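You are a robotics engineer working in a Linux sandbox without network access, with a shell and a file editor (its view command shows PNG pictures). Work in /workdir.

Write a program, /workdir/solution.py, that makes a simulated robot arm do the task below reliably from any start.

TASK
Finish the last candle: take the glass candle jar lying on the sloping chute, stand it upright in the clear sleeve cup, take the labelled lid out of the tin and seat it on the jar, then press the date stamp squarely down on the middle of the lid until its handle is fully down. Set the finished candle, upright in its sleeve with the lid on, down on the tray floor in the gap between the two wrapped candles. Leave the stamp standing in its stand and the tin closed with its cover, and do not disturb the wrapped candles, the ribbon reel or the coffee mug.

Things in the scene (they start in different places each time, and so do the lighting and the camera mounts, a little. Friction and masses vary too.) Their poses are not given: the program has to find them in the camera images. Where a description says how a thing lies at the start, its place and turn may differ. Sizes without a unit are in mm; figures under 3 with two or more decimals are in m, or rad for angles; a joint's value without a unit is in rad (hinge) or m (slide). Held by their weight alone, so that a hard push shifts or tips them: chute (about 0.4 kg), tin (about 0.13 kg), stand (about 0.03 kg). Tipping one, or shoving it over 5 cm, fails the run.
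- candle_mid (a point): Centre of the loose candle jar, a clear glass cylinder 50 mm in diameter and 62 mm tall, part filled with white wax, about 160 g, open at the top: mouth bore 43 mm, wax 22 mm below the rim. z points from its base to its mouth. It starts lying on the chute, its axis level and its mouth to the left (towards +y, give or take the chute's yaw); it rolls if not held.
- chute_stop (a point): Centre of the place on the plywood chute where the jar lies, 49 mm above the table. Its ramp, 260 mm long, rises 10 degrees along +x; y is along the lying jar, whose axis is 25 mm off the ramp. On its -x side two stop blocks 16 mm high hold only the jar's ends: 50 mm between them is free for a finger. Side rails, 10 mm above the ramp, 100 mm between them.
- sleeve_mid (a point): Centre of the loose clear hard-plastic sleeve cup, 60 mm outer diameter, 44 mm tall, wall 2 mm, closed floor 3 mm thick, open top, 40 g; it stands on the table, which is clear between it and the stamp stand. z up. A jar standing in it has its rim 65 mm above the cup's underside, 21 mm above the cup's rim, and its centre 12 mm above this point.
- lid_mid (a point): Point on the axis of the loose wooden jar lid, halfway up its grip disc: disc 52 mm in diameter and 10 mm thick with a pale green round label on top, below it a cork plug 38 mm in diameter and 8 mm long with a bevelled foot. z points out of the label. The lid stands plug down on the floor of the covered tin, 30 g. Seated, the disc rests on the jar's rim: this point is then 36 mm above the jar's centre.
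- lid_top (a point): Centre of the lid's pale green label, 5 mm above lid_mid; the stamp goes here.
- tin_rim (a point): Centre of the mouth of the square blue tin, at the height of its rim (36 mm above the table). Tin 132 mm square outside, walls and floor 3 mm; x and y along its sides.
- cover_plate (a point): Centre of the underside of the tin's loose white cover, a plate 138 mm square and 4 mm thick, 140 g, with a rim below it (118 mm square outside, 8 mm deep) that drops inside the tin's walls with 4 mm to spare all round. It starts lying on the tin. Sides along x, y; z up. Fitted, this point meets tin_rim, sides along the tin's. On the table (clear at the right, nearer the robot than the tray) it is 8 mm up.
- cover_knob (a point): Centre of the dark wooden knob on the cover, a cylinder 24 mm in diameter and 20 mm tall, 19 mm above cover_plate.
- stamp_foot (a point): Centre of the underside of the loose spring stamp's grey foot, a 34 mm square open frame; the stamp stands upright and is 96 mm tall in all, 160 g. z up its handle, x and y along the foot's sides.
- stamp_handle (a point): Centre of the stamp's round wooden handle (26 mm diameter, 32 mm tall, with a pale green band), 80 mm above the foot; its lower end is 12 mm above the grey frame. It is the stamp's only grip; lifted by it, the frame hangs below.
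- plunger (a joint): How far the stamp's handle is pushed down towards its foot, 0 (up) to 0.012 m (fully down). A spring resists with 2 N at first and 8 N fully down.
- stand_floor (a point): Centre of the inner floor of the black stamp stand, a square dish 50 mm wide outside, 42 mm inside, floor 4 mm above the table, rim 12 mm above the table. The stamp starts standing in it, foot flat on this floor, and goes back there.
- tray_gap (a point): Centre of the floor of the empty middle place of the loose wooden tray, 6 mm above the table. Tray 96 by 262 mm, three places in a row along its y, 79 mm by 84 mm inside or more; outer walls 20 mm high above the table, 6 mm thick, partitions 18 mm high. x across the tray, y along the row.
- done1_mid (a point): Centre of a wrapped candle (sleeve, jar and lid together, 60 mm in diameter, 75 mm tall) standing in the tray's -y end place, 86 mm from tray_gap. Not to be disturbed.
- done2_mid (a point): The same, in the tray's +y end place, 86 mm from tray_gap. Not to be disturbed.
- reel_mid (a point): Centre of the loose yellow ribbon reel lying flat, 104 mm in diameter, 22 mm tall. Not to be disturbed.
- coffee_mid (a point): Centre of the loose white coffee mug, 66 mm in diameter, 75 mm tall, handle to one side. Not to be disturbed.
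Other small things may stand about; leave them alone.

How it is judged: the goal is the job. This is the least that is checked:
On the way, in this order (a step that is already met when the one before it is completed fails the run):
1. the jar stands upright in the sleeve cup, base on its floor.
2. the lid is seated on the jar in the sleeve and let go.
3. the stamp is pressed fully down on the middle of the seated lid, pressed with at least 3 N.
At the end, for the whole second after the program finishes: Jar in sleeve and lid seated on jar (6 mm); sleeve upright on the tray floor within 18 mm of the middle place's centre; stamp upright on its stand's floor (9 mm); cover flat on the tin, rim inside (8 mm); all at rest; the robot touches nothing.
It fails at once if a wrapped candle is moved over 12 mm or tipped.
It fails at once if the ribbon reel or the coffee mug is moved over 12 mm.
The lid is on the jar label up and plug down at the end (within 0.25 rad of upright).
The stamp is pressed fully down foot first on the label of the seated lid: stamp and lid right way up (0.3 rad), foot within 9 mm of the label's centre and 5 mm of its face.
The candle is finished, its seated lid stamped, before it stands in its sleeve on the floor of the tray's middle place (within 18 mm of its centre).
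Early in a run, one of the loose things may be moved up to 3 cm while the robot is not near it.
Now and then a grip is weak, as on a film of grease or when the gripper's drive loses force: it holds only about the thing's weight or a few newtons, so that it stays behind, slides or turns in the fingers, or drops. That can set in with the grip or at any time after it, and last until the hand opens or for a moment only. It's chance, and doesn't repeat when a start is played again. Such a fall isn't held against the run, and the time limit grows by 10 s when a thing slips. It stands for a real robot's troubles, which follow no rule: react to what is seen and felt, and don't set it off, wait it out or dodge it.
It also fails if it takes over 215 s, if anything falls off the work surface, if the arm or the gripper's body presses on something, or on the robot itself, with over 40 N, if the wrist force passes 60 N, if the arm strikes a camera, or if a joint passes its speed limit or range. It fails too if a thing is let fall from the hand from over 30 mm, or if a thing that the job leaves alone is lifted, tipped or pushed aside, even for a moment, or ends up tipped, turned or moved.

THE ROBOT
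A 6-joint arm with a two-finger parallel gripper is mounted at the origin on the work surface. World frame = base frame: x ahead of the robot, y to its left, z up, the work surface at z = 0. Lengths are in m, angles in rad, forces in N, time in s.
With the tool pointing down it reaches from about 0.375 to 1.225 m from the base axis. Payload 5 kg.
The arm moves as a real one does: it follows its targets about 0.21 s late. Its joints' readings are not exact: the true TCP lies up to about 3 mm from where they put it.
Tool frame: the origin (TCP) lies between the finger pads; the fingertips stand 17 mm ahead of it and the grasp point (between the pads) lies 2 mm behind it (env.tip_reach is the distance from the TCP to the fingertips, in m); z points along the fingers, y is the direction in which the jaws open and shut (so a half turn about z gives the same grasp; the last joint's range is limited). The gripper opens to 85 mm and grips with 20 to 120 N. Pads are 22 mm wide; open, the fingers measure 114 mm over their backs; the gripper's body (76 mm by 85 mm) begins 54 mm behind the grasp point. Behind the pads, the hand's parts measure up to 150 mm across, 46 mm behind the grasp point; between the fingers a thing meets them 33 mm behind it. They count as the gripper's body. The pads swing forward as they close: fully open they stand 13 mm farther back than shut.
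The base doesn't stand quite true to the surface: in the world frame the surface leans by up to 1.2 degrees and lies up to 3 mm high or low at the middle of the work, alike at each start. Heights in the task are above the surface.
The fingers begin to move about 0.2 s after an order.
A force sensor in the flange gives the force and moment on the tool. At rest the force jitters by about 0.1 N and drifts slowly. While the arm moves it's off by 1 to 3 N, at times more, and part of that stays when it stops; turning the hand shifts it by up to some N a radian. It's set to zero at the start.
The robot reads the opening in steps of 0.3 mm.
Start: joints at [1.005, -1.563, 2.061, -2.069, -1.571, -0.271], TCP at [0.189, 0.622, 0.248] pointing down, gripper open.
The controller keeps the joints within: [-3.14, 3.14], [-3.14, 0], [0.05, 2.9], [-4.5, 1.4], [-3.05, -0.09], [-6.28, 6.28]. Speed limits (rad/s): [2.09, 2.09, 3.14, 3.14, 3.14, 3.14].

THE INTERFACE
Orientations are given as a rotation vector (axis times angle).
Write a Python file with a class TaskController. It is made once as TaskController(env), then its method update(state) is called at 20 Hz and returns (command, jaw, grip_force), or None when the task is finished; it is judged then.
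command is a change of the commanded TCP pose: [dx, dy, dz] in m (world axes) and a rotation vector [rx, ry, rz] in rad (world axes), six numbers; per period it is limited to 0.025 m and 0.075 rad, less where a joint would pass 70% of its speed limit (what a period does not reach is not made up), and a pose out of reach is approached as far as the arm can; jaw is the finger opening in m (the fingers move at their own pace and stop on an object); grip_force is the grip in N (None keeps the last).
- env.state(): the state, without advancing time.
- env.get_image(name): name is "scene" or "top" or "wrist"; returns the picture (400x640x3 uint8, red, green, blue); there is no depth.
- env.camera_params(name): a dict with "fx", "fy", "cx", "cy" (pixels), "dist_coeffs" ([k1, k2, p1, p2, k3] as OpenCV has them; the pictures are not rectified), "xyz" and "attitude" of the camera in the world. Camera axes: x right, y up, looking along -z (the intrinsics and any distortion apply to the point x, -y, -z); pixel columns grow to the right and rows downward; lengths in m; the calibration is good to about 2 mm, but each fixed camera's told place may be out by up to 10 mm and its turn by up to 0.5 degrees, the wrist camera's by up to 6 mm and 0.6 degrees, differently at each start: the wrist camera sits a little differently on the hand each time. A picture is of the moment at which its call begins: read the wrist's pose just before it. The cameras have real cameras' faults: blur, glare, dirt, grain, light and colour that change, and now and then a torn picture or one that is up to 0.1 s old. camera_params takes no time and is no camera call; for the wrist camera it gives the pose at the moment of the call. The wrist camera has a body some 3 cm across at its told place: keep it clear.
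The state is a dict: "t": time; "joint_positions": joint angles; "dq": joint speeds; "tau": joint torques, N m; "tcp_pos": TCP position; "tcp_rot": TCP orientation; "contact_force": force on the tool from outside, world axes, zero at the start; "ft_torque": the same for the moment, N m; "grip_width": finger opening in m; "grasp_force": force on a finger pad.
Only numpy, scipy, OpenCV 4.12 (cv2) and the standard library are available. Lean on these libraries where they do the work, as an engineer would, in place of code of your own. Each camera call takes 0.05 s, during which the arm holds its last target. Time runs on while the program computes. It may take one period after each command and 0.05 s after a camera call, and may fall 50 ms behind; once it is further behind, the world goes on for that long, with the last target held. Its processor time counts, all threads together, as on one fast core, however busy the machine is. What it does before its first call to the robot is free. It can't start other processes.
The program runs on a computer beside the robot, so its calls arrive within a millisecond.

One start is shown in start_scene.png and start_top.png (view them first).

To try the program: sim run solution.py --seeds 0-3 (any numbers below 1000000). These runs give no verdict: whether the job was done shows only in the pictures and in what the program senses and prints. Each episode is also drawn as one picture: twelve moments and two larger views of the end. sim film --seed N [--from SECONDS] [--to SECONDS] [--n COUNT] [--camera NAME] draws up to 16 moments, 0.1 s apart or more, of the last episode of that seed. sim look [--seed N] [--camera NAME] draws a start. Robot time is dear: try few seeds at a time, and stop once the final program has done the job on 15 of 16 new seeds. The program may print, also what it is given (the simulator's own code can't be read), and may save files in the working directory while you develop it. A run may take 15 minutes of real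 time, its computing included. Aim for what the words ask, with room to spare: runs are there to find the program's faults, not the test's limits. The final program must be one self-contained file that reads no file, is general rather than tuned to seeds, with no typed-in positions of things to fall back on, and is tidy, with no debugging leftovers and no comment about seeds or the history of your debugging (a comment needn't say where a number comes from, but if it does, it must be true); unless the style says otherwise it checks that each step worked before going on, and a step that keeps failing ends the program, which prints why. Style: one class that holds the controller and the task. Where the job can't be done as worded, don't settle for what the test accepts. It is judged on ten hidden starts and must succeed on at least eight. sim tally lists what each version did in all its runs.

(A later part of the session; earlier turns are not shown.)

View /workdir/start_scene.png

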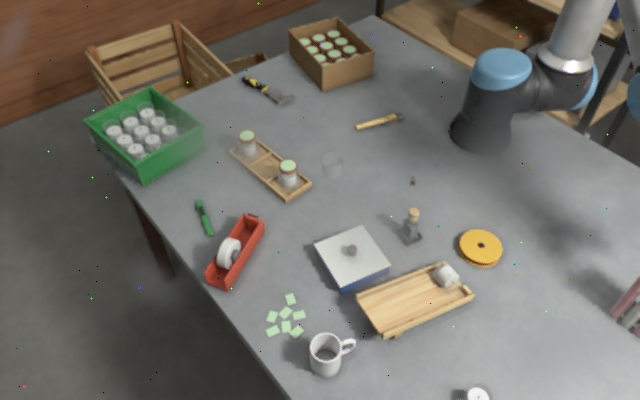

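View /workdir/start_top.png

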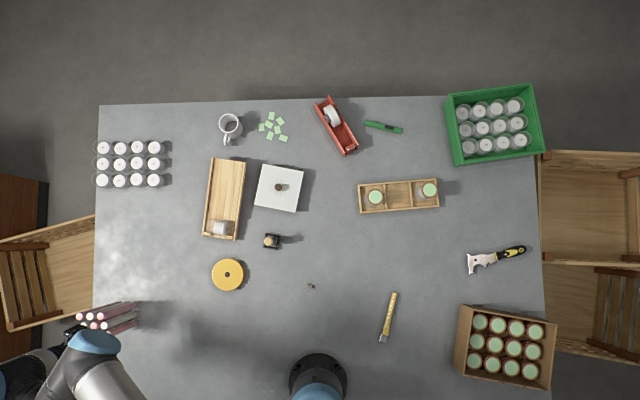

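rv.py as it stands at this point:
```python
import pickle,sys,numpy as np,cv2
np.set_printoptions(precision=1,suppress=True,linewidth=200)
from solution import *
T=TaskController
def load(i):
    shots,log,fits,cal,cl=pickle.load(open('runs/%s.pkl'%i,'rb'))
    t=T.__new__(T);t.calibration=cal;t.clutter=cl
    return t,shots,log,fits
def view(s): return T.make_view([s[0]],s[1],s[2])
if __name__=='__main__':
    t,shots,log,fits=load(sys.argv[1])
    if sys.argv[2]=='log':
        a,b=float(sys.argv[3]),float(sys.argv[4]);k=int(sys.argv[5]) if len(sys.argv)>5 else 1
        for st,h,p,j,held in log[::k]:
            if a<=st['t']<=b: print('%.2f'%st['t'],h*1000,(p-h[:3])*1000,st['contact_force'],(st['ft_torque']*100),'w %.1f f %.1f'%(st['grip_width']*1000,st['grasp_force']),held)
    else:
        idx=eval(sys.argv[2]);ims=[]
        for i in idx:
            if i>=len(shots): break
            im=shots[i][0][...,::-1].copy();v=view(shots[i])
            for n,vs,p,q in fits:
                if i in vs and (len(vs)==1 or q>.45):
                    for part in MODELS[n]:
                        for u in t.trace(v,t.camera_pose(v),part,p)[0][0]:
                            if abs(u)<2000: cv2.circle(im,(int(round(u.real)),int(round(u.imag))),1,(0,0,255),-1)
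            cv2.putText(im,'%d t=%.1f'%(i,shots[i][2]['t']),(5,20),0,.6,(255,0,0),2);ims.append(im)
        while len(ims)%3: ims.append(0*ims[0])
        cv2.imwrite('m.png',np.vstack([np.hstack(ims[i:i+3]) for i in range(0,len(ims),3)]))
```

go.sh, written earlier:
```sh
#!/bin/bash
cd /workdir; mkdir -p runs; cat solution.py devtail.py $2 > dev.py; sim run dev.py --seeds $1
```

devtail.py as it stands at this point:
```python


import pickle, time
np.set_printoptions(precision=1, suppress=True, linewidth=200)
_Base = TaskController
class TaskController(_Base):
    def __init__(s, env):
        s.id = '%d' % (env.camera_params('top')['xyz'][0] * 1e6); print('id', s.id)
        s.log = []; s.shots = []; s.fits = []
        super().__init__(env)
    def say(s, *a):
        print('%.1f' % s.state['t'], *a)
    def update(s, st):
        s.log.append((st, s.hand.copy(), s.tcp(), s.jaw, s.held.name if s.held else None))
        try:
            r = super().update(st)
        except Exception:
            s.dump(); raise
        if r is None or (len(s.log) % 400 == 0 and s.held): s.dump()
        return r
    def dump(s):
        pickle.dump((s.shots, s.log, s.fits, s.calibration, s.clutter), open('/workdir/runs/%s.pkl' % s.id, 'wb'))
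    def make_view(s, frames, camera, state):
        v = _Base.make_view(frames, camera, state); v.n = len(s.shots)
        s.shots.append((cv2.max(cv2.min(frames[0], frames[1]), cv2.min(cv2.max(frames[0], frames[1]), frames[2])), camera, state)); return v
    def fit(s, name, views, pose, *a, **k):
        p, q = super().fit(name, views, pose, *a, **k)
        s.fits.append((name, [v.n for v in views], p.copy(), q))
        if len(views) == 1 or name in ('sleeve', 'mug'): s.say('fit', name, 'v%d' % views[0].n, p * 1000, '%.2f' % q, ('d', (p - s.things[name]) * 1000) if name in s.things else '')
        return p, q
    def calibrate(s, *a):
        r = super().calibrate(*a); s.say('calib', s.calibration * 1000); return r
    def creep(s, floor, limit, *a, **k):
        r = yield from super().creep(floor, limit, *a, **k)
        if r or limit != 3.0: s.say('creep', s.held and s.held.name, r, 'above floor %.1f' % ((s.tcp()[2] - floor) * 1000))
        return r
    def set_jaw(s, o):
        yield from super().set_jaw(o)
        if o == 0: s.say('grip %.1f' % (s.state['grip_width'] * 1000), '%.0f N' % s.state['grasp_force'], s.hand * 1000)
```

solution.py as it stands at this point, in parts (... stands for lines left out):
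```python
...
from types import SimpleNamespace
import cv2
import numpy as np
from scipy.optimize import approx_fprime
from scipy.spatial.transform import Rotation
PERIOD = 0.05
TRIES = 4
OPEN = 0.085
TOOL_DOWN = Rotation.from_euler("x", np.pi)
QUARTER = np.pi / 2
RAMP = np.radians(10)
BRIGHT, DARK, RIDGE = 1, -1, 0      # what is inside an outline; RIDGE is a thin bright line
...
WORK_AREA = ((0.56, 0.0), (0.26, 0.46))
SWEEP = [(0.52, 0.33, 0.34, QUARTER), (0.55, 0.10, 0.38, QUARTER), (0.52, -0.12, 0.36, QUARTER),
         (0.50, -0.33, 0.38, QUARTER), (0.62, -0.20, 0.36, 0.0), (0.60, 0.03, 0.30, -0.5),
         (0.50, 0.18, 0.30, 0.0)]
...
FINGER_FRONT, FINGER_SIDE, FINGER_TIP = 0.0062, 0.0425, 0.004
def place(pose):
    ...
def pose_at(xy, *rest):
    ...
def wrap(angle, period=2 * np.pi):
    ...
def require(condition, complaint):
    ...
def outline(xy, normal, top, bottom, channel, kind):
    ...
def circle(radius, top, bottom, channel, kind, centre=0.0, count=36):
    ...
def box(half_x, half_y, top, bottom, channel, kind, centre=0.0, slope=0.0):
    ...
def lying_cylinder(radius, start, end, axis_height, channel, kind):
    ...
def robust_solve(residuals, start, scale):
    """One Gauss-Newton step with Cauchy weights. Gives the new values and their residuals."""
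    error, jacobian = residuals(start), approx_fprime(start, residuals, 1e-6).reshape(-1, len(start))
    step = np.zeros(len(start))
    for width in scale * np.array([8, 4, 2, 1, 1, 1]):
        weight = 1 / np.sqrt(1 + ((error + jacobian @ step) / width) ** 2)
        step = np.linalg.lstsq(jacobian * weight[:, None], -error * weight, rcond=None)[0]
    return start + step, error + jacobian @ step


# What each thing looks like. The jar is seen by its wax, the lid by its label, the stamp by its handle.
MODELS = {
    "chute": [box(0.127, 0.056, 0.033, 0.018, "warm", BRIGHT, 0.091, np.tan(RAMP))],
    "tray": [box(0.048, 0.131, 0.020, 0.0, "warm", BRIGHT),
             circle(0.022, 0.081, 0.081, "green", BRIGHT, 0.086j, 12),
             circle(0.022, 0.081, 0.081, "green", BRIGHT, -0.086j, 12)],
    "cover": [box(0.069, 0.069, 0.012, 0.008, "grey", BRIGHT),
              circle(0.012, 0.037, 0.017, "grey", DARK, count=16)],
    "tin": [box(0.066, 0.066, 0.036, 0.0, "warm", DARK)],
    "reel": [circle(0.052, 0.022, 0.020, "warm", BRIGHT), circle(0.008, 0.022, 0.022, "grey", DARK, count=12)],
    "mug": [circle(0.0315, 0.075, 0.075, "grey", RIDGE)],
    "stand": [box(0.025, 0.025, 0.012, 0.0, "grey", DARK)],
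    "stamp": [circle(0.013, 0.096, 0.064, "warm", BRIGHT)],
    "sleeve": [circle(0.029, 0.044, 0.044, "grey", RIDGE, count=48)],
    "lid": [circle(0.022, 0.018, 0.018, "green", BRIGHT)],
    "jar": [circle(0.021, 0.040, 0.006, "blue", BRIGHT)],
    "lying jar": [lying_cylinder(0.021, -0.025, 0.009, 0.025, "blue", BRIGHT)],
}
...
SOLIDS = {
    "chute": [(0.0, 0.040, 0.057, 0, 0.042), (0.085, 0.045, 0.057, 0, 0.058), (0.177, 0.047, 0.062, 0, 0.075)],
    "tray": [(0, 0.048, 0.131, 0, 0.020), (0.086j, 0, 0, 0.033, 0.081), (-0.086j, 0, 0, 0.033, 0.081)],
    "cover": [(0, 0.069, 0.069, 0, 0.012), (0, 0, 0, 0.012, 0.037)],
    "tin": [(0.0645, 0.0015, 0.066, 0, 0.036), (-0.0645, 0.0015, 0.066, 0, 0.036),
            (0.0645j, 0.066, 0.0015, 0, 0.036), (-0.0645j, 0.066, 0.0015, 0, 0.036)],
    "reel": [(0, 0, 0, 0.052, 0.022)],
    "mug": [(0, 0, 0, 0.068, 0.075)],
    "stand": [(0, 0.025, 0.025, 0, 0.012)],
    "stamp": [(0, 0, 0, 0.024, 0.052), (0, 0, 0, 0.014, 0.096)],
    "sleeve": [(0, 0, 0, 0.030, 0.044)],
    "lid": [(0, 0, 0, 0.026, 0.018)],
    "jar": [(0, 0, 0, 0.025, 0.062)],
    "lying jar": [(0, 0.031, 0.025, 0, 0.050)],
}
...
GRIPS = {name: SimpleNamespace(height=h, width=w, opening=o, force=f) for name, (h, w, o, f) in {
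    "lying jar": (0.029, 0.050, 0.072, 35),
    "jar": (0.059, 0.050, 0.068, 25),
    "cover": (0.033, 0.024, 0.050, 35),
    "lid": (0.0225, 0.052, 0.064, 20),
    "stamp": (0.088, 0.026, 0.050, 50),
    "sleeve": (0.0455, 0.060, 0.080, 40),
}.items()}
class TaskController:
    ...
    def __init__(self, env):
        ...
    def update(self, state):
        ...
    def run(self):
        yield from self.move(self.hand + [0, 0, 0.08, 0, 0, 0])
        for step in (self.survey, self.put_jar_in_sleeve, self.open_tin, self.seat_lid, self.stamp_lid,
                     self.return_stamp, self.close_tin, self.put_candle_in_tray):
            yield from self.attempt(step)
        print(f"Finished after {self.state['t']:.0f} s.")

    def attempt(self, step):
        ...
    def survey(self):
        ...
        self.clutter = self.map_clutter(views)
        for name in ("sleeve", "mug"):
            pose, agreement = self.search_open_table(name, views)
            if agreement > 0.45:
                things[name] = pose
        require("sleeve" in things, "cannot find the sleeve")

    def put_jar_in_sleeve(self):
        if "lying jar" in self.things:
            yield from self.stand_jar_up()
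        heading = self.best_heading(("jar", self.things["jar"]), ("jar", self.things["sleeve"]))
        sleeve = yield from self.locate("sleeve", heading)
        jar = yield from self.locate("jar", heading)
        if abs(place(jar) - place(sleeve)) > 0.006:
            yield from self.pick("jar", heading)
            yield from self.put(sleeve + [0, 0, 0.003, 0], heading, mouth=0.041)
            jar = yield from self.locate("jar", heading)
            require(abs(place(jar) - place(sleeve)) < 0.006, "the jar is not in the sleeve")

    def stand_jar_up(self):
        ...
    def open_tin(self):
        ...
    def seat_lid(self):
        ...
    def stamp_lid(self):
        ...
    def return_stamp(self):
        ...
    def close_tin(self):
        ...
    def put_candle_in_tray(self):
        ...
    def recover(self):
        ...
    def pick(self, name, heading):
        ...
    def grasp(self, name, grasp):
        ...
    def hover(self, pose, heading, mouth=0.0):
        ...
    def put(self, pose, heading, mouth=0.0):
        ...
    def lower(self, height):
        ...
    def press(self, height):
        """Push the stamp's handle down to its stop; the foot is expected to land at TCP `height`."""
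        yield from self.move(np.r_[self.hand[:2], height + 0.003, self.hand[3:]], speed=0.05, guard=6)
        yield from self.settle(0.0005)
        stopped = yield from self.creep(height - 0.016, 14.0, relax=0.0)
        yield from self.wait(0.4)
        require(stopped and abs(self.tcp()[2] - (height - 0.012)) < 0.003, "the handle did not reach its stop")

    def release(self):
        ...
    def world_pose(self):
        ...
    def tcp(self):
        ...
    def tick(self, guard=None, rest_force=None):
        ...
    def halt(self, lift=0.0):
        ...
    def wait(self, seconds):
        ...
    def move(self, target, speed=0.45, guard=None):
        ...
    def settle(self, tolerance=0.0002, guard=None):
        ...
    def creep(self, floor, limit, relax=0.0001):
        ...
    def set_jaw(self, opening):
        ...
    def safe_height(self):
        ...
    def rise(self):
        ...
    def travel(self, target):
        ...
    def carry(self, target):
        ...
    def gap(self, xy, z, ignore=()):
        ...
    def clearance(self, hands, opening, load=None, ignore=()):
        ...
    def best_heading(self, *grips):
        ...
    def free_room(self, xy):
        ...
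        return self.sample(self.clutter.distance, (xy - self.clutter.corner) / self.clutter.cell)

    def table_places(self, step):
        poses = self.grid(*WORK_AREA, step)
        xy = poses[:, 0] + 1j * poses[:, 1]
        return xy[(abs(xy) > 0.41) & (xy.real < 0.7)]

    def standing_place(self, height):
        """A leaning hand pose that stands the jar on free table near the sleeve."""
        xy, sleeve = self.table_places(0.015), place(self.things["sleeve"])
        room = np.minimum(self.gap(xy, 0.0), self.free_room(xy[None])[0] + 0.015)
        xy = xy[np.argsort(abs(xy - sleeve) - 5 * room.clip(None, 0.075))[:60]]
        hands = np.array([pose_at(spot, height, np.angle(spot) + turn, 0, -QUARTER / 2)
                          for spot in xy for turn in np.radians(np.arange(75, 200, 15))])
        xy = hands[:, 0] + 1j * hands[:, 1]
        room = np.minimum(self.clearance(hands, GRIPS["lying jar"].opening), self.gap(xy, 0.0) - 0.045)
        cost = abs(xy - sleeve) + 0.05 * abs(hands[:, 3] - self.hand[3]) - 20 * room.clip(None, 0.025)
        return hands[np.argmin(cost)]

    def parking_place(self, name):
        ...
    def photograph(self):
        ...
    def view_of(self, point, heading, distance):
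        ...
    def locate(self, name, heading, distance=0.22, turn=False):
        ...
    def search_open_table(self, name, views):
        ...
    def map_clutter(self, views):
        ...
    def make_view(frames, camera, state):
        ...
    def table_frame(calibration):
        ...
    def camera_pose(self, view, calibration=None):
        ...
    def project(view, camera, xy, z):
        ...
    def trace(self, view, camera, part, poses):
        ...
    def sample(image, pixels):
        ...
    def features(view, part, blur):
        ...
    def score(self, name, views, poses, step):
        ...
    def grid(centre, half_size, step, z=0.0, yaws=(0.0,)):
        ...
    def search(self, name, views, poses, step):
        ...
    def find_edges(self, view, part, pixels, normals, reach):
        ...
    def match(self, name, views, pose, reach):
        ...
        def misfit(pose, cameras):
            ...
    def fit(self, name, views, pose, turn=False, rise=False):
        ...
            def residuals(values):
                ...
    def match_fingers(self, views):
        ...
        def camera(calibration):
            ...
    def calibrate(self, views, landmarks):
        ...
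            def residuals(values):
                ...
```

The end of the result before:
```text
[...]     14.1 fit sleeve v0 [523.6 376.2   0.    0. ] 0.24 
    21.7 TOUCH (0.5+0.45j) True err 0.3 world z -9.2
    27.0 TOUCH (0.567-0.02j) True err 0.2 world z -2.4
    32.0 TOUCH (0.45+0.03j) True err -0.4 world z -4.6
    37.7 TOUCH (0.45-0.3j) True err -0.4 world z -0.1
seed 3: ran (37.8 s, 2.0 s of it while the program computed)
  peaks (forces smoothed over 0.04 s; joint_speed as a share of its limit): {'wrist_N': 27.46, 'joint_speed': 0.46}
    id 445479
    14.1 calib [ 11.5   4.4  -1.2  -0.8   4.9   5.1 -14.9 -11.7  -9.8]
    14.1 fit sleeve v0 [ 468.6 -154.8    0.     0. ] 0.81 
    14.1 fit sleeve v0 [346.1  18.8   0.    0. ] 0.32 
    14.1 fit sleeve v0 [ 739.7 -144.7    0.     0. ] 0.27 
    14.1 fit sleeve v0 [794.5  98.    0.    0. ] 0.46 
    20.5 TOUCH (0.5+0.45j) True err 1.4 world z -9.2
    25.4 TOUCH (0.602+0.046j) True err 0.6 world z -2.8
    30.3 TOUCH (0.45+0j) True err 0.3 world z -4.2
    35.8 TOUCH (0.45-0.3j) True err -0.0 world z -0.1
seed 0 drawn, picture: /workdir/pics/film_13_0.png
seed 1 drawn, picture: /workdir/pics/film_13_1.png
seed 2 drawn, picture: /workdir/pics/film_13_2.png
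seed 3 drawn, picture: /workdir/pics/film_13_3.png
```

```bash
cd /workdir; python3 - <<'E'
s=open('solution.py').read()
s=s.replace("(self.survey, self.put_jar_in_sleeve,","(self.survey, self.feel_table, self.put_jar_in_sleeve,")
s=s.replace("    def put_jar_in_sleeve(self):",'''    def feel_table(self):
        """Touch the table near the sleeve and correct the plane, which the sweep fixes best at the tin."""
        spot, pivot = self.free_places(place(self.things["sleeve"]))[0], self.things["tin"][0]
        heading = self.best_heading(("cover", pose_at(spot, -0.016, 0)))
        self.jaw = 0.0
        yield from self.travel(pose_at(spot, self.safe_height(), heading, 0, 0))
        yield from self.settle(0.002)
        yield from self.move(pose_at(spot, self.env.tip_reach + 0.005, heading, 0, 0), speed=0.15, guard=10)
        yield from self.settle(0.0005)
        require((yield from self.creep(self.env.tip_reach - 0.006, 3.0)), "the table is not where it was seen")
        error, lever = self.tcp()[2] - self.env.tip_reach, spot.real - pivot
        slope = error * lever / (lever ** 2 + 0.075 ** 2)
        self.calibration[7:] += [-slope, error - slope * spot.real]
        self.halt()
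        yield from self.rise()

    def put_jar_in_sleeve(self):''')
old=s[s.index("        xy, sleeve = self.table_places(0.015)"):s.index("        hands = np.array([pose_at(spot, height")]
s=s.replace(old,'''        sleeve = place(self.things["sleeve"])
''').replace("for spot in xy for turn","for spot in self.free_places(sleeve)[:60] for turn")
s=s.replace("    def standing_place(",'''    def free_places(self, near):
        """Places with room for the fingers, the nearest first."""
        xy = self.table_places(0.015)
        room = np.minimum(self.gap(xy, 0.0), self.free_room(xy[None])[0] + 0.015)
        return xy[np.argsort(abs(xy - near) - 5 * room.clip(None, 0.07))]

    def standing_place(''')
open('solution.py','w').write(s)
E
./go.sh 0
```

```text
seed 0: ran (137.03 s, 1.68 s of it while the program computed)
  peaks (forces smoothed over 0.04 s; joint_speed as a share of its limit): {'wrist_N': 22.71, 'joint_speed': 0.69}
  printed:
    id 440752
    14.1 calib [ 10.1   7.5   2.6  -2.8   1.4   3.3 -14.3   0.5  -1.8]
    14.1 fit sleeve v0 [429.   51.2   0.    0. ] 0.63 
    14.1 fit sleeve v0 [753.8 -32.8   0.    0. ] 0.32 
    14.1 fit sleeve v0 [681.3 167.7   0.    0. ] 0.35 
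    14.1 fit sleeve v0 [ 417.3 -393.3    0.     0. ] 0.25 
    14.1 fit mug v0 [676.3 166.7   0.    0. ] 0.86 
    14.1 fit mug v0 [404.4 192.9   0.    0. ] 0.14 
    14.1 fit mug v0 [743.2 -15.7   0.    0. ] 0.23 
    14.1 fit mug v0 [727.2 -70.4   0.    0. ] 0.28 
    20.5 creep None True above floor 4.9
    23.5 fit chute v7 [ 490.5  305.     0.  -252. ] 0.73 ('d', array([-0. , -0.3,  0. , -6.8]))
    23.5 fit lying jar v7 [ 488.2  308.    24.  1318.8] 0.83 ('d', array([-2.3,  2.7,  0. , -6.8]))
    26.6 grip 48.8 36 N [ 491.2  319.6   53.  1318.8 -174.5  785.4]
    34.0 creep lying jar True above floor 1.7
    37.0 fit sleeve v9 [427.5  48.4   0.    0. ] 0.73 ('d', array([-1.4, -2.9,  0. ,  0. ]))
    38.4 fit jar v10 [406.1 -68.5   0.    0. ] 0.83 ('d', array([-0.5, -2.1,  0. ,  0. ]))
    40.8 grip 48.5 25 N [ 406.1  -68.5   59.  1178.1    0.     0. ]
    47.8 creep jar True above floor 4.6
    49.9 fit jar v13 [427.3  48.2   3.    0. ] 0.83 ('d', array([-0.2, -0.1,  0. ,  0. ]))
    51.7 fit cover v14 [ 648.1   15.1   28.  -253.3] 0.87 ('d', array([ 0. , -0.8,  0. , -2.3]))
    54.3 grip 22.6 35 N [ 648.1   15.1   61.  1178.1    0.     0. ]
    61.2 creep cover True above floor 2.4
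    64.5 fit tin v17 [ 647.7   15.7    0.  -251.3] 0.94 ('d', array([-0.4,  0.5,  0. ,  2. ]))
    65.2 fit lid v18 [ 654.2   14.7    3.  -251.3] 1.00 ('d', array([ 6.5, -0.9,  0. ,  0. ]))
    67.0 fit lid v19 [ 652.7   15.3    3.  -251.3] 1.00 ('d', array([-1.6,  0.6,  0. ,  0. ]))
    69.6 grip 50.3 20 N [652.7  15.3  25.5 392.7   0.    0. ]
    76.5 creep lid True above floor 2.8
    78.7 fit lid v22 [ 427.2   47.9   57.  -251.3] 0.53 ('d', array([-0.1, -0.4,  0. ,  0. ]))
    80.4 fit stamp v23 [ 506.  -132.6    4.     0. ] 0.83 ('d', array([-0.5, -0. ,  0. ,  0. ]))
    80.4 fit stand v23 [ 506.2 -134.8    0.   377.4] 0.78 ('d', array([-1.9, -0.1,  0. , 15.4]))
    82.7 grip 24.4 50 N [ 506.  -132.6   92.   392.7    0.     0. ]
    91.0 creep stamp True above floor 3.7
    97.8 creep stamp True above floor 4.3
    100.1 fit stamp v27 [ 506.1 -134.6    4.     0. ] 0.86 ('d', array([-0.2,  0.3,  0. ,  0. ]))
    101.9 fit tin v28 [ 647.2   16.     0.  -252.9] 0.88 ('d', array([-0.5,  0.4,  0. , -1.6]))
    103.9 fit cover v29 [ 429.8 -259.6    0.  -255.4] 0.87 ('d', array([-0.2,  0.4,  0. , -2.1]))
    106.7 grip 22.6 35 N [ 429.8 -259.6   33.   392.7    0.     0. ]
    114.3 creep cover True above floor 6.0
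    116.8 fit cover v32 [ 647.4   15.6   28.  -251.4] 0.87 ('d', array([ 0.1, -0.4,  0. ,  1.4]))
    118.7 fit tray v33 [ 603.8 -305.     0.    48.6] 0.73 ('d', array([-0.8,  0.1,  0. , 10.2]))
    120.9 fit lid v34 [ 427.1   48.8   57.  -251.3] 0.56 ('d', array([-0.2,  0.9,  0. ,  0. ]))
    123.5 grip 57.9 40 N [427.5  48.4  45.5   0.    0.    0. ]
    133.3 creep sleeve True above floor 5.8
    135.7 fit lid v37 [ 604.2 -305.8   63.    48.6] 0.67 ('d', array([ 0.3, -0.9,  0. ,  0. ]))
    Finished after 136 s.
seed 0 drawn, picture: /workdir/pics/film_14_0.png
1 run
```

View /workdir/pics/film_14_0.png

```bash
cd /workdir; python3 rv.py 440752 '[11,12,13,15,16,19,20,21,22,24,25,26,35,36,37]'; python3 rv.py 440752 log 84.5 92.5 3
```

View /workdir/m.png

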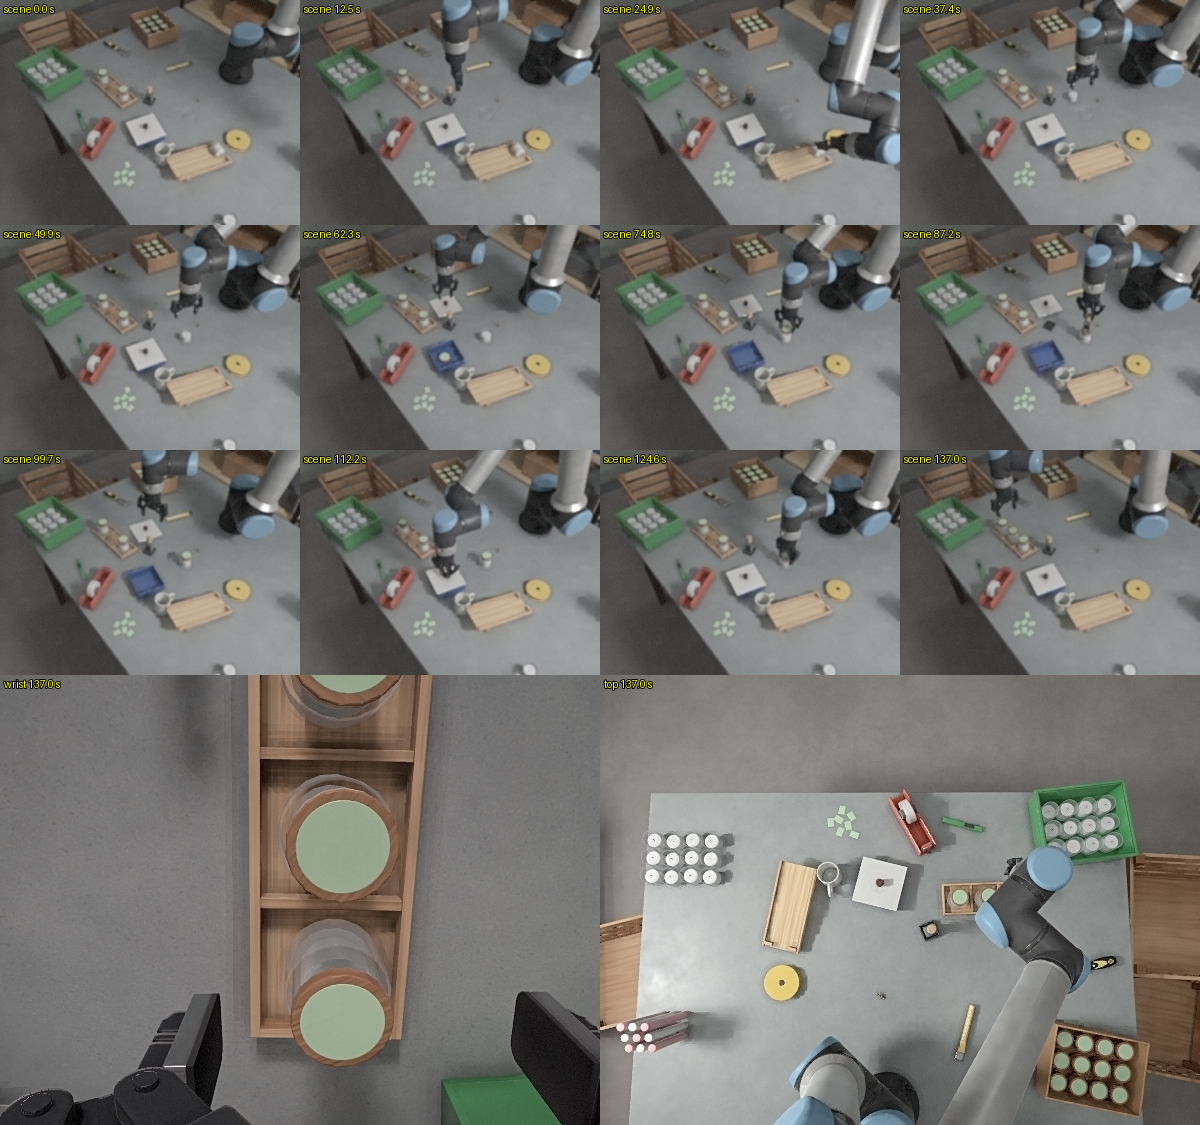

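```text
84.63 [427.2  47.9 178.  392.7   0.    0. ] [ 14.1 -30.4   0.1] [ 5.  -3.5 -1.6] [  0.6 -11.9  -4.3] w 24.4 f 49.8 stamp
84.78 [427.2  47.9 178.  392.7   0.    0. ] [ 4.5 -9.7 -0. ] [ 5.3 -3.8 -1.4] [ -1.1 -11.9  -5. ] w 24.4 f 49.8 stamp
84.93 [427.2  47.9 178.  392.7   0.    0. ] [ 1.1 -2.4 -0. ] [ 6.3 -4.7 -1.8] [-12.  -18.6  -4.9] w 24.4 f 49.8 stamp
85.08 [427.2  47.9 178.  392.7   0.    0. ] [ 0.2 -0.6 -0.1] [ 6.4 -5.3 -1.7] [-15.  -20.3  -3.5] w 24.4 f 49.8 stamp
85.38 [427.2  47.9 178.  392.7   0.    0. ] [-0.  -0.1 -0.1] [ 6.4 -5.1 -1.5] [-14.4 -21.6  -4.9] w 24.4 f 49.8 stamp
85.53 [427.2  47.9 174.2 392.7   0.    0. ] [-0.1 -0.   3.7] [ 6.5 -5.2 -1.6] [-14.5 -21.   -4.1] w 24.4 f 49.8 stamp
85.68 [427.2  47.9 167.9 392.7   0.    0. ] [ 0.  -0.   8.3] [ 6.1 -4.6 -1.1] [-11.5 -19.8  -4.5] w 24.4 f 49.8 stamp
85.83 [427.2  47.9 166.  392.7   0.    0. ] [-0.  -0.   5.5] [ 5.7 -4.3 -1.9] [-12.6 -16.7  -3.5] w 24.4 f 49.8 stamp
85.98 [427.2  47.9 166.  392.7   0.    0. ] [-0.1 -0.   1.6] [ 6.3 -3.8 -1.2] [ -8.4 -19.5  -4.1] w 24.4 f 49.8 stamp
86.13 [427.2  47.9 166.  392.7   0.    0. ] [-0.1 -0.   0.3] [ 6.2 -4.1 -1.5] [-12.1 -18.4  -4.6] w 24.4 f 49.8 stamp
86.28 [427.2  47.9 165.8 392.7   0.    0. ] [-0.1 -0.   0.2] [ 6.4 -4.1 -1.4] [-11.1 -19.   -5.3] w 24.4 f 49.8 stamp
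86.43 [427.2  47.9 165.3 392.7   0.    0. ] [-0.1 -0.   0.6] [ 6.  -4.  -1.2] [-10.9 -20.4  -5.9] w 24.4 f 49.8 stamp
86.58 [427.2  47.9 164.8 392.7   0.    0. ] [-0.1 -0.   0.8] [ 6.3 -4.  -1.4] [-10.6 -20.9  -6.4] w 24.4 f 49.8 stamp
86.73 [427.2  47.9 164.2 392.7   0.    0. ] [-0.1 -0.   0.8] [ 6.3 -4.  -1.3] [-12.4 -20.7  -4.6] w 24.4 f 49.8 stamp
86.88 [427.2  47.9 163.7 392.7   0.    0. ] [-0.1 -0.   0.8] [ 5.9 -4.  -1.3] [-10.8 -18.6  -6. ] w 24.4 f 49.8 stamp
87.03 [427.2  47.9 163.2 392.7   0.    0. ] [-0.1 -0.   0.8] [ 5.8 -4.2 -1.2] [-10.6 -17.5  -4.4] w 24.4 f 49.8 stamp
87.18 [427.2  47.9 162.7 392.7   0.    0. ] [-0.1 -0.   0.8] [ 6.  -4.2 -1.5] [-10.5 -17.7  -5.2] w 24.4 f 49.8 stamp
87.33 [427.2  47.9 162.1 392.7   0.    0. ] [-0.  -0.   0.9] [ 5.1 -3.3  1.8] [ 9.7  4.9 -5.3] w 24.4 f 50.0 stamp
87.48 [427.2  47.9 161.6 392.7   0.    0. ] [ 0.1 -0.   1. ] [ 5.  -3.5  1.8] [ 9.3  7.8 -4.3] w 24.4 f 50.0 stamp
87.63 [427.2  47.9 161.1 392.7   0.    0. ] [ 0.1 -0.   1. ] [ 5.  -3.9  2.1] [10.   8.8 -2.1] w 24.4 f 50.1 stamp
87.78 [427.2  47.9 160.6 392.7   0.    0. ] [ 0.1 -0.   1. ] [ 5.  -3.7  2.5] [11.3 10.8 -5.4] w 24.4 f 50.1 stamp
87.93 [427.2  47.9 160.  392.7   0.    0. ] [ 0.1 -0.   1. ] [ 4.8 -3.6  2.9] [11.5 13.2 -5.4] w 24.4 f 50.1 stamp
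88.08 [427.2  47.9 159.5 392.7   0.    0. ] [ 0.1 -0.   1. ] [ 5.1 -3.8  3. ] [12.7 13.5 -5.2] w 24.4 f 50.1 stamp
88.23 [427.2  47.9 159.  392.7   0.    0. ] [ 0.1 -0.   1. ] [ 5.1 -3.4  3.3] [14.7 13.  -4.9] w 24.4 f 50.2 stamp
88.38 [427.2  47.9 158.5 392.7   0.    0. ] [ 0.1 -0.1  1.1] [ 4.9 -3.3  3.3] [15.6 16.2 -4.5] w 24.4 f 50.2 stamp
88.53 [427.2  47.9 157.9 392.7   0.    0. ] [ 0.2 -0.1  1.1] [ 4.6 -3.2  3.7] [17.7 19.2 -4.9] w 24.4 f 50.2 stamp
88.68 [427.2  47.9 157.4 392.7   0.    0. ] [ 0.2 -0.1  1.1] [ 4.8 -3.2  4.1] [17.7 19.2 -3.7] w 24.4 f 50.2 stamp
88.83 [427.2  47.9 156.9 392.7   0.    0. ] [ 0.2 -0.1  1.1] [ 4.7 -3.5  4.1] [19.4 21.5 -3.4] w 24.4 f 50.3 stamp
88.98 [427.2  47.9 156.4 392.7   0.    0. ] [ 0.2 -0.1  1.1] [ 4.5 -3.3  4.4] [21.1 23.7 -4.8] w 24.4 f 50.3 stamp
89.13 [427.2  47.9 155.8 392.7   0.    0. ] [ 0.2 -0.1  1.1] [ 4.4 -3.3  4.9] [22.6 22.5 -3.8] w 24.4 f 50.3 stamp
89.28 [427.2  47.9 155.3 392.7   0.    0. ] [ 0.2 -0.1  1.1] [ 4.5 -3.4  5.4] [23.5 25.7 -5.2] w 24.4 f 50.3 stamp
89.43 [427.2  47.9 154.8 392.7   0.    0. ] [ 0.2 -0.1  1.1] [ 4.6 -3.   5.3] [24.7 27.4 -5.9] w 24.4 f 50.4 stamp
89.58 [427.2  47.9 154.3 392.7   0.    0. ] [ 0.2 -0.1  1.2] [ 4.4 -3.1  5.6] [26.3 29.6 -4.4] w 24.4 f 50.4 stamp
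89.73 [427.2  47.9 153.7 392.7   0.    0. ] [ 0.2 -0.1  1.2] [ 4.5 -3.1  5.5] [26.9 29.8 -5.6] w 24.4 f 50.4 stamp
89.88 [427.2  47.9 153.2 392.7   0.    0. ] [ 0.3 -0.1  1.2] [ 4.5 -3.1  6.1] [26.8 33.5 -4.6] w 24.4 f 50.4 stamp
90.03 [427.2  47.9 152.7 392.7   0.    0. ] [ 0.3 -0.1  1.2] [ 4.1 -2.8  6.5] [29.3 34.3 -4.6] w 24.4 f 50.5 stamp
90.18 [427.2  47.9 152.2 392.7   0.    0. ] [ 0.3 -0.1  1.2] [ 3.9 -2.6  6.5] [31.9 36.9 -5.9] w 24.4 f 50.5 stamp
90.33 [427.2  47.9 151.6 392.7   0.    0. ] [ 0.3 -0.1  1.2] [ 3.9 -2.8  6.8] [32.1 38.5 -4.4] w 24.4 f 50.5 stamp
90.48 [427.2  47.9 151.1 392.7   0.    0. ] [ 0.3 -0.1  1.2] [ 3.6 -3.   7. ] [30.9 39.6 -5.5] w 24.4 f 50.5 stamp
90.63 [427.2  47.9 150.6 392.7   0.    0. ] [ 0.3 -0.1  1.3] [ 3.7 -2.8  7.2] [33.6 42.5 -5. ] w 24.4 f 50.6 stamp
90.78 [427.2  47.9 150.1 392.7   0.    0. ] [ 0.3 -0.1  1.3] [ 3.7 -2.7  7.3] [35.3 42.6 -3.9] w 24.4 f 50.6 stamp
90.93 [427.2  47.9 149.5 392.7   0.    0. ] [ 0.4 -0.1  1.3] [ 2.7 -2.1 12. ] [51.1 69.8 -2.9] w 24.4 f 51.1 stamp
91.08 [427.2  47.9 150.7 392.7   0.    0. ] [ 0.7 -0.2 -0.1] [ 2.  -1.8 16. ] [ 72.3 101.5  -6.6] w 24.4 f 51.5 stamp
91.23 [427.2  47.9 150.7 392.7   0.    0. ] [ 0.6 -0.1  0.1] [ 3.2 -3.   8. ] [30.6 50.  -3.8] w 24.4 f 50.7 stamp
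91.38 [427.2  47.9 150.7 392.7   0.    0. ] [ 0.4 -0.1  0.3] [ 3.7 -2.9  7.6] [26.9 43.5 -4.4] w 24.4 f 50.6 stamp
91.53 [427.2  47.9 162.2 392.7   0.    0. ] [  0.3  -0.1 -11. ] [ 4.2 -3.2  6.5] [22.7 34.3 -4.9] w 24.4 f 50.6 stamp
91.68 [427.2  47.9 178.4 392.7   0.    0. ] [  0.2  -0.  -22.1] [ 5.  -3.5  1.9] [10.8  9.9 -4.8] w 24.4 f 50.1 stamp
91.83 [427.2  47.9 180.  392.7   0.    0. ] [  0.1  -0.1 -11.2] [ 6.4 -5.1 -0.9] [-12.6 -19.1  -4.9] w 24.4 f 49.9 stamp
91.98 [432.   36.8 180.  392.7   0.    0. ] [-4.6 10.9 -3. ] [ 5.7 -3.1 -2.2] [ -2.6 -13.9  -5.3] w 24.4 f 49.9 stamp
92.13 [444.3   8.4 180.  392.7   0.    0. ] [-14.8  34.3  -0.8] [ 5.2 -3.  -1.4] [  4.2 -10.2  -6.1] w 24.4 f 49.9 stamp
92.28 [460.8 -29.8 180.  392.7   0.    0. ] [-23.3  54.4  -0.2] [ 5.9 -3.1 -0.7] [  2.  -13.7  -5.5] w 24.4 f 49.9 stamp
92.43 [478.4 -70.5 180.  392.7   0.    0. ] [-27.1  64.5   0. ] [ 5.5 -3.5 -2.7] [ -4.6 -16.   -4.6] w 24.4 f 49.9 stamp
```

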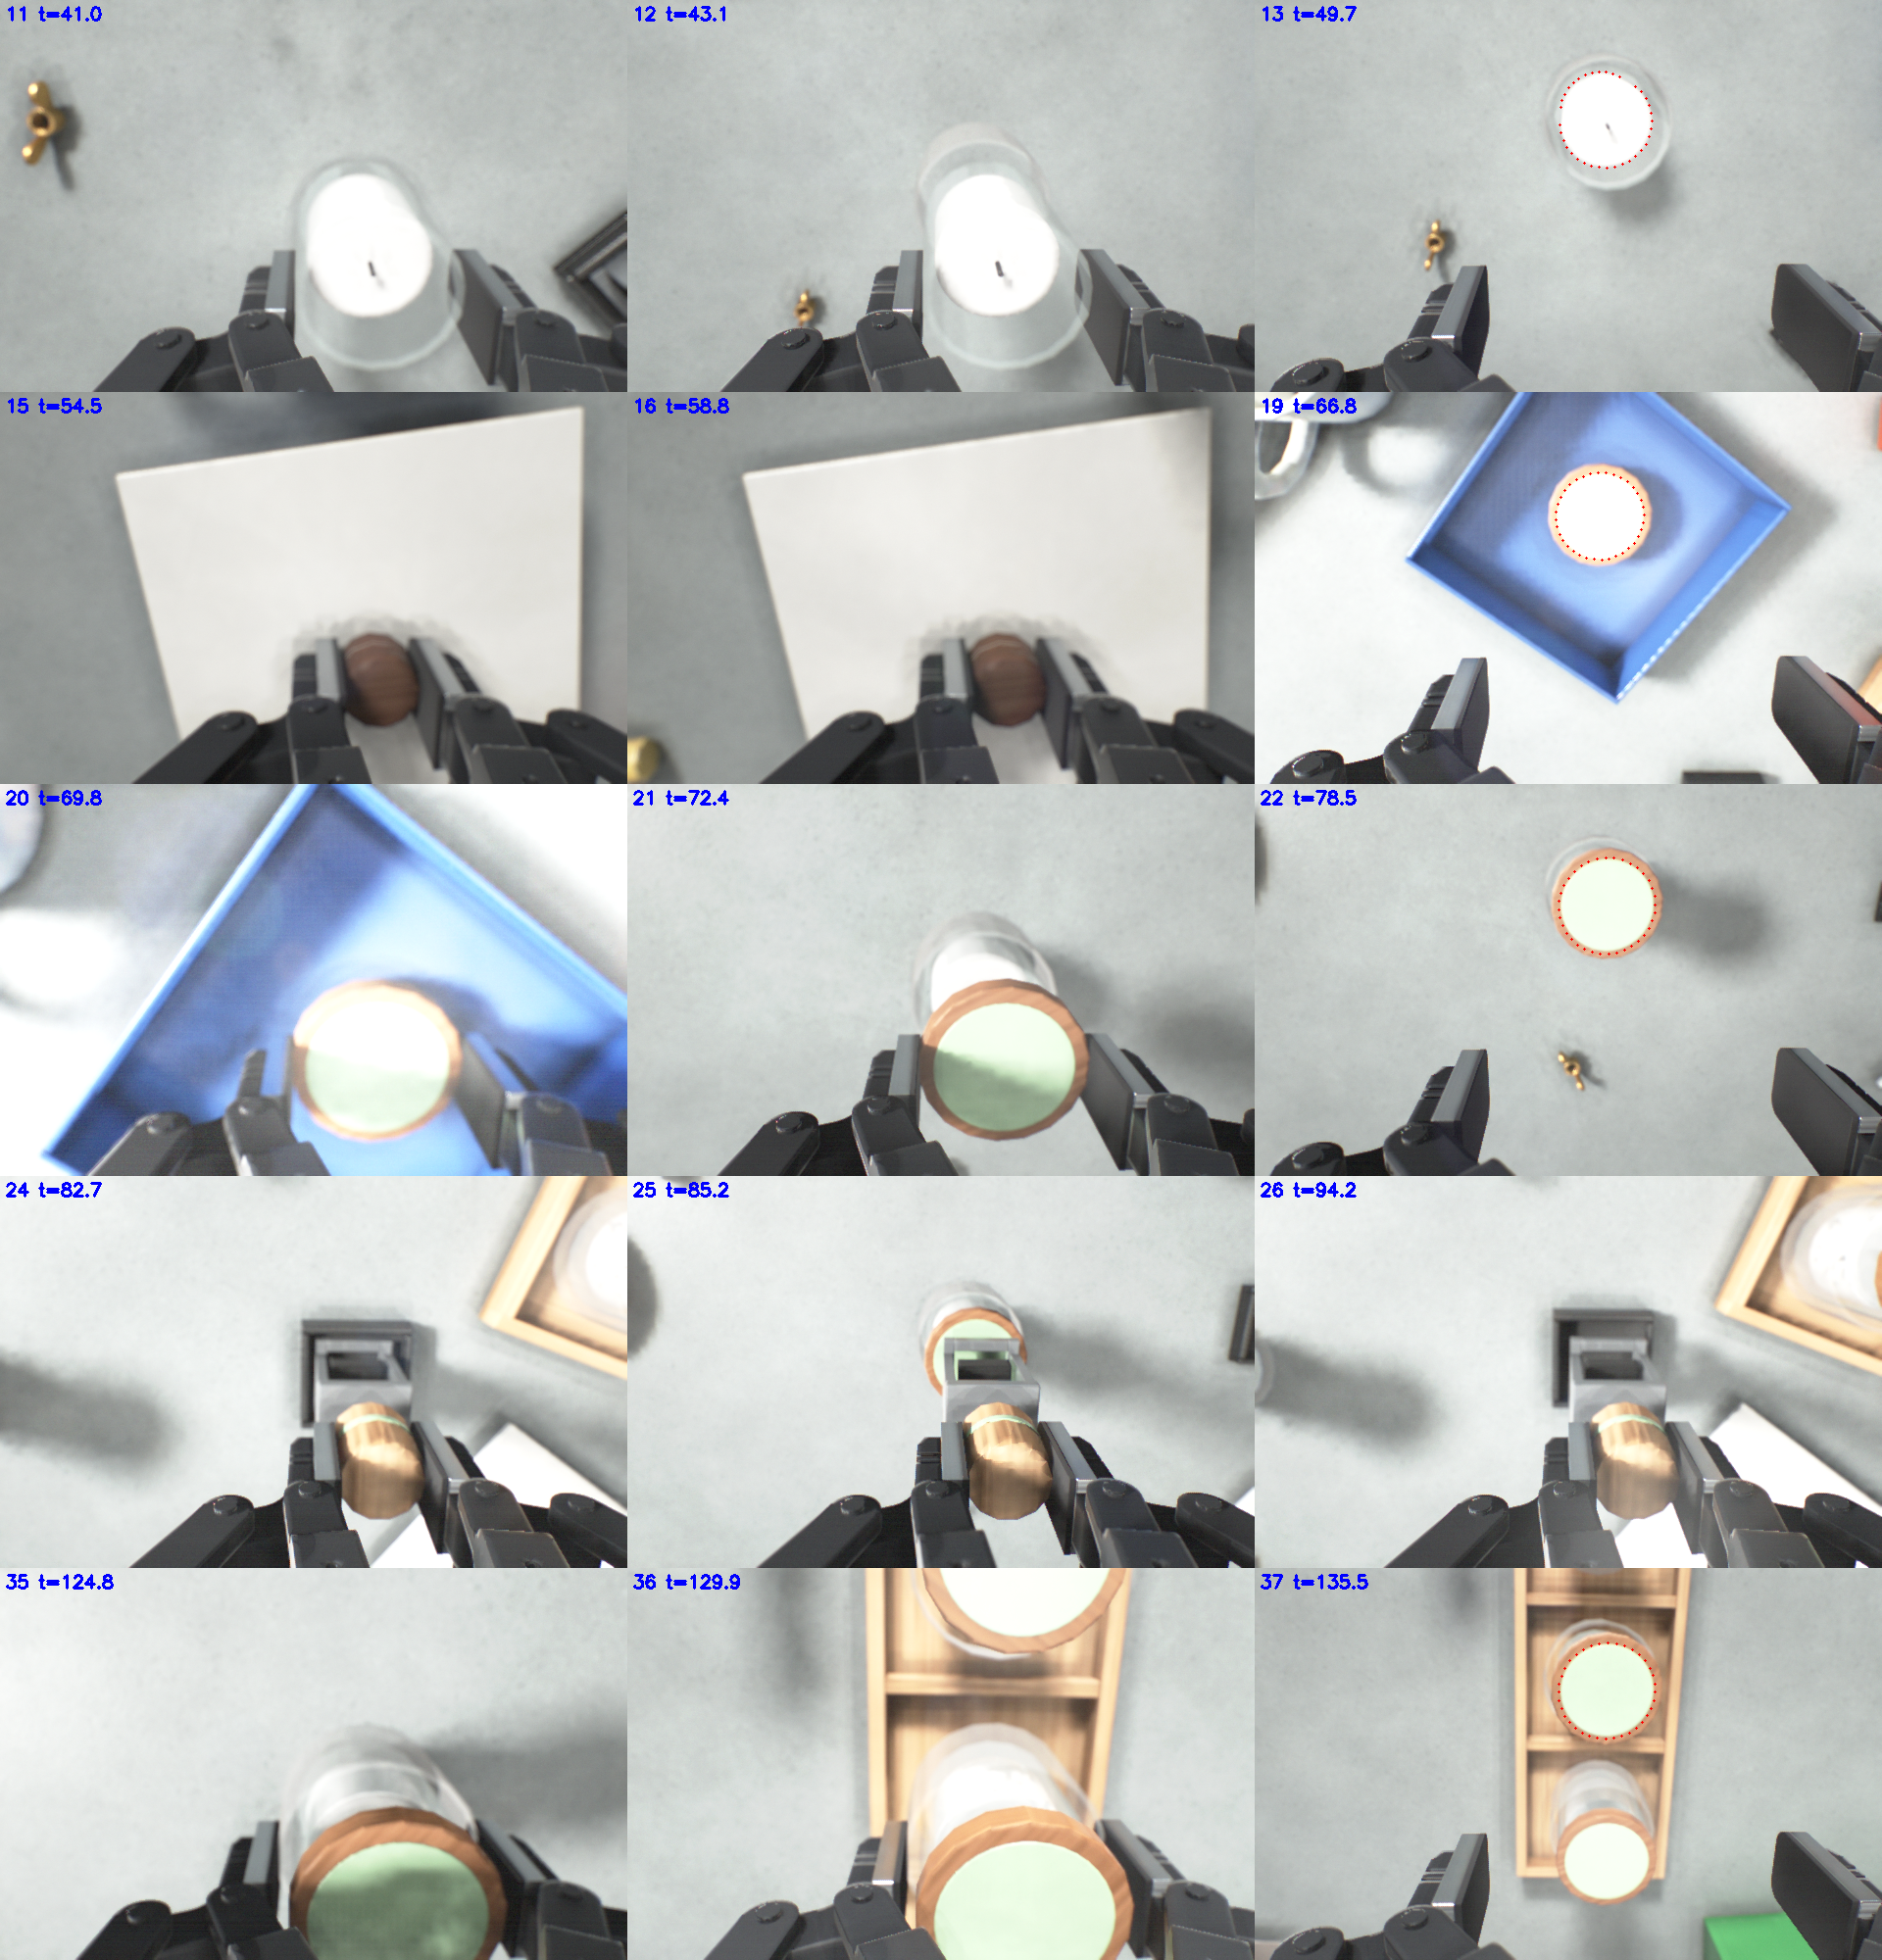

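```bash
cd /workdir; python3 - <<'E'
s=open('solution.py').read()
s=s.replace('circle(0.022, 0.081','circle(0.021, 0.081').replace('[circle(0.022, 0.018, 0.018, "green", BRIGHT)]','[circle(0.021, 0.018, 0.018, "green", BRIGHT), circle(0.026, 0.018, 0.008, "warm", BRIGHT, count=24)]')
s=s.replace('relax=0.0)','relax=-0.0004)')
open('solution.py','w').write(s)
s=open('devtail.py').read()
s=s.replace("if len(views) == 1 or name in ('sleeve', 'mug'):","if len(views) == 1 or (name in ('sleeve', 'mug') and q>.4):").replace("('d', (p - s.things[name]) * 1000) if name in s.things else ''","(p - s.things[name]) * 1000 if name in s.things else ''")
open('devtail.py','w').write(s)
E
time ./go.sh 1-4
```

```text
seed 1: ran (24.83 s, 1.78 s of it while the program computed)
  peaks (forces smoothed over 0.04 s; joint_speed as a share of its limit): {'wrist_N': 36.7, 'joint_speed': 0.46}
  printed:
    id 418095
    14.1 calib [ 11.5   1.6  -0.3   3.8   2.7   2.7 -13.6 -15.8 -12.6]
    14.1 fit sleeve v0 [453.3 132.1   0.    0. ] 0.82 
    14.1 fit mug v0 [750.  153.5   0.    0. ] 0.88 
    14.1 fit mug v0 [360.   27.1   0.    0. ] 0.42 
    20.0 creep None True above floor 7.4
    23.5 fit chute v7 [507.1 297.1   0.  147.6] 0.80 [ 3.5 -0.2  0.  -2.2]
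    23.5 fit lying jar v7 [ 513.1  291.2   24.  1718.4] 0.39 [ 9.5 -6.1  0.  -2.2]
    24 s, put jar in sleeve: cannot see the jar on the chute
    Stopped: no recovery
seed 2: ran (24.71 s, 2.46 s of it while the program computed)
  peaks (forces smoothed over 0.04 s; joint_speed as a share of its limit): {'wrist_N': 23.77, 'joint_speed': 0.46}
  printed:
    id 432918
    14.1 calib [  7.8  -3.9  -8.2  -0.5   0.6   0.4 -15.4  -7.4  -7. ]
    14.1 fit sleeve v0 [428.3 138.6   0.    0. ] 0.86 
    14.1 fit mug v0 [727.3 144.9   0.    0. ] 0.92 
    21.0 creep None True above floor 6.2
    23.4 fit chute v7 [ 480.1  276.4    0.  -180.4] 0.83 [-0.4 -1.2  0.  -3.1]
    23.4 fit lying jar v7 [ 476.5  278.8   24.  1390.4] 0.39 [-4.   1.2  0.  -3.1]
    23 s, put jar in sleeve: cannot see the jar on the chute
    Stopped: no recovery
seed 3: ran (97.47 s, 2.92 s of it while the program computed)
  peaks (forces smoothed over 0.04 s; joint_speed as a share of its limit): {'wrist_N': 35.19, 'joint_speed': 0.6}
  printed:
    id 445479
    14.1 calib [ 11.7   4.2  -1.3  -0.8   4.9   5.1 -15.5 -11.5  -9.8]
    14.1 fit sleeve v0 [ 468.6 -154.8    0.     0. ] 0.81 
    14.1 fit sleeve v0 [794.6  98.    0.    0. ] 0.46 
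    14.1 fit mug v0 [735.7 166.4   0.    0. ] 0.94 
    22.0 creep None True above floor 6.0
    25.4 fit chute v7 [472.9 270.4   0.   44.6] 0.73 [-0.2 -1.4  0.   0.5]
    25.4 fit lying jar v7 [ 469.6  269.9   24.  1615.4] 0.67 [-3.4 -1.9  0.   0.5]
    28.5 grip 49.1 36 N [ 469.1  281.9   53.  1615.4 -174.5  785.4]
    36.0 creep lying jar True above floor 2.5
    38.9 fit sleeve v9 [ 469.5 -157.4    0.     0. ] 0.69 [ 0.9 -2.6  0.   0. ]
    40.3 fit jar v10 [ 434.8 -249.6    0.     0. ] 0.42 [-0.2 -3.6  0.   0. ]
    42.6 grip 49.1 25 N [ 434.8 -249.6   59.  1570.8    0.     0. ]
    49.6 creep jar True above floor 4.5
    51.7 fit jar v13 [ 469.2 -158.2    3.     0. ] 0.50 [-0.3 -0.7  0.   0. ]
    53.5 fit cover v14 [601.8  45.2  28.    3.9] 0.92 [ 0.  -1.1  0.  -1.3]
    56.2 grip 22.6 35 N [ 601.8   45.2   61.  1570.8    0.     0. ]
    61.1 creep cover True above floor 3.7
    64.0 fit tin v17 [601.9  43.9   0.    6.7] 1.00 [ 0.1 -1.2  0.   2.8]
    64.6 fit lid v18 [598.   47.4   3.    6.7] 0.98 [-3.8  3.5  0.   0. ]
    66.3 fit lid v19 [596.7  47.5   3.    6.7] 1.00 [-1.3  0.1  0.   0. ]
    68.9 grip 50.3 20 N [596.7  47.5  25.5 785.4   0.    0. ]
    75.6 creep lid True above floor 3.7
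    77.8 fit lid v22 [ 469.2 -158.6   57.     6.7] 0.75 [-0.1 -0.4  0.   0. ]
    79.6 fit stamp v23 [403.7 120.7   4.    0. ] 0.92 [-1.  -1.1  0.   0. ]
    79.6 fit stand v23 [402.9 107.6   0.  222.5] 0.64 [ -1.7 -13.8   0.   12.8]
    81.9 grip 24.4 50 N [403.7 120.7  92.  785.4   0.    0. ]
    90.7 creep stamp True above floor 3.5
    96.2 creep stamp True above floor 2.2
    96 s, return stamp: the stamp met the rim
    Stopped: no recovery
seed 4: ran (70.2 s, 1.45 s of it while the program computed)
  peaks (forces smoothed over 0.04 s; joint_speed as a share of its limit): {'wrist_N': 19.16, 'joint_speed': 0.54}
  printed:
    id 419951
    14.1 calib [ 11.7   0.6   4.2   0.    7.7  -1.5 -13.5 -18.4 -13. ]
    14.1 fit sleeve v0 [ 535.8 -148.6    0.     0. ] 0.72 
    14.1 fit sleeve v0 [810.8  98.    0.    0. ] 0.48 
    20.4 creep None True above floor 6.5
    23.7 fit chute v7 [551.1 317.9   0.  -80. ] 0.83 [ 5.2 -0.7  0.  -7. ]
    23.7 fit lying jar v7 [ 548.7  318.8   24.  1490.8] 0.50 [ 2.9  0.2  0.  -7. ]
    26.8 grip 48.8 36 N [ 549.7  330.8   53.  1490.8 -174.5  785.4]
    33.9 creep lying jar True above floor 4.0
    36.9 fit sleeve v9 [ 536.  -150.6    0.     0. ] 0.79 [ 0.2 -1.9  0.   0. ]
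    38.2 fit jar v10 [ 465.5 -218.3    0.     0. ] 0.50 [-0.2 -2.3  0.   0. ]
    40.6 grip 48.5 25 N [ 465.5 -218.3   59.  1439.9    0.     0. ]
    47.8 creep jar True above floor 4.0
    50.0 fit jar v13 [ 535.5 -150.9    3.     0. ] 0.47 [-0.5 -0.3  0.   0. ]
    51.9 fit cover v14 [689.4  79.6  28.  -12.5] 0.88 [-0.3 -0.4  0.   4.8]
    54.5 grip 22.6 35 N [ 689.4   79.6   61.  1439.9    0.     0. ]
    60.4 creep cover True above floor 5.1
    63.5 fit tin v17 [689.3  77.7   0.   -5.3] 0.85 [-0.  -1.9  0.   7.2]
    64.0 fit lid v18 [698.   86.2   3.   -5.3] 1.00 [8.6 8.5 0.  0. ]
    65.6 fit lid v19 [697.   86.5   3.   -5.3] 0.98 [-1.   0.2  0.   0. ]
    68.2 grip 50.3 20 N [697.   86.5  25.5 785.4   0.    0. ]
    69 s, seat lid: the lid slipped out of the fingers
    Stopped: no recovery
seed 1 drawn, picture: /workdir/pics/film_18_1.png
seed 2 drawn, picture: /workdir/pics/film_18_2.png
seed 3 drawn, picture: /workdir/pics/film_18_3.png
seed 4 drawn, picture: /workdir/pics/film_18_4.png
4 run

real	2m29.582s
user	0m0.044s
sys	0m0.017s
```

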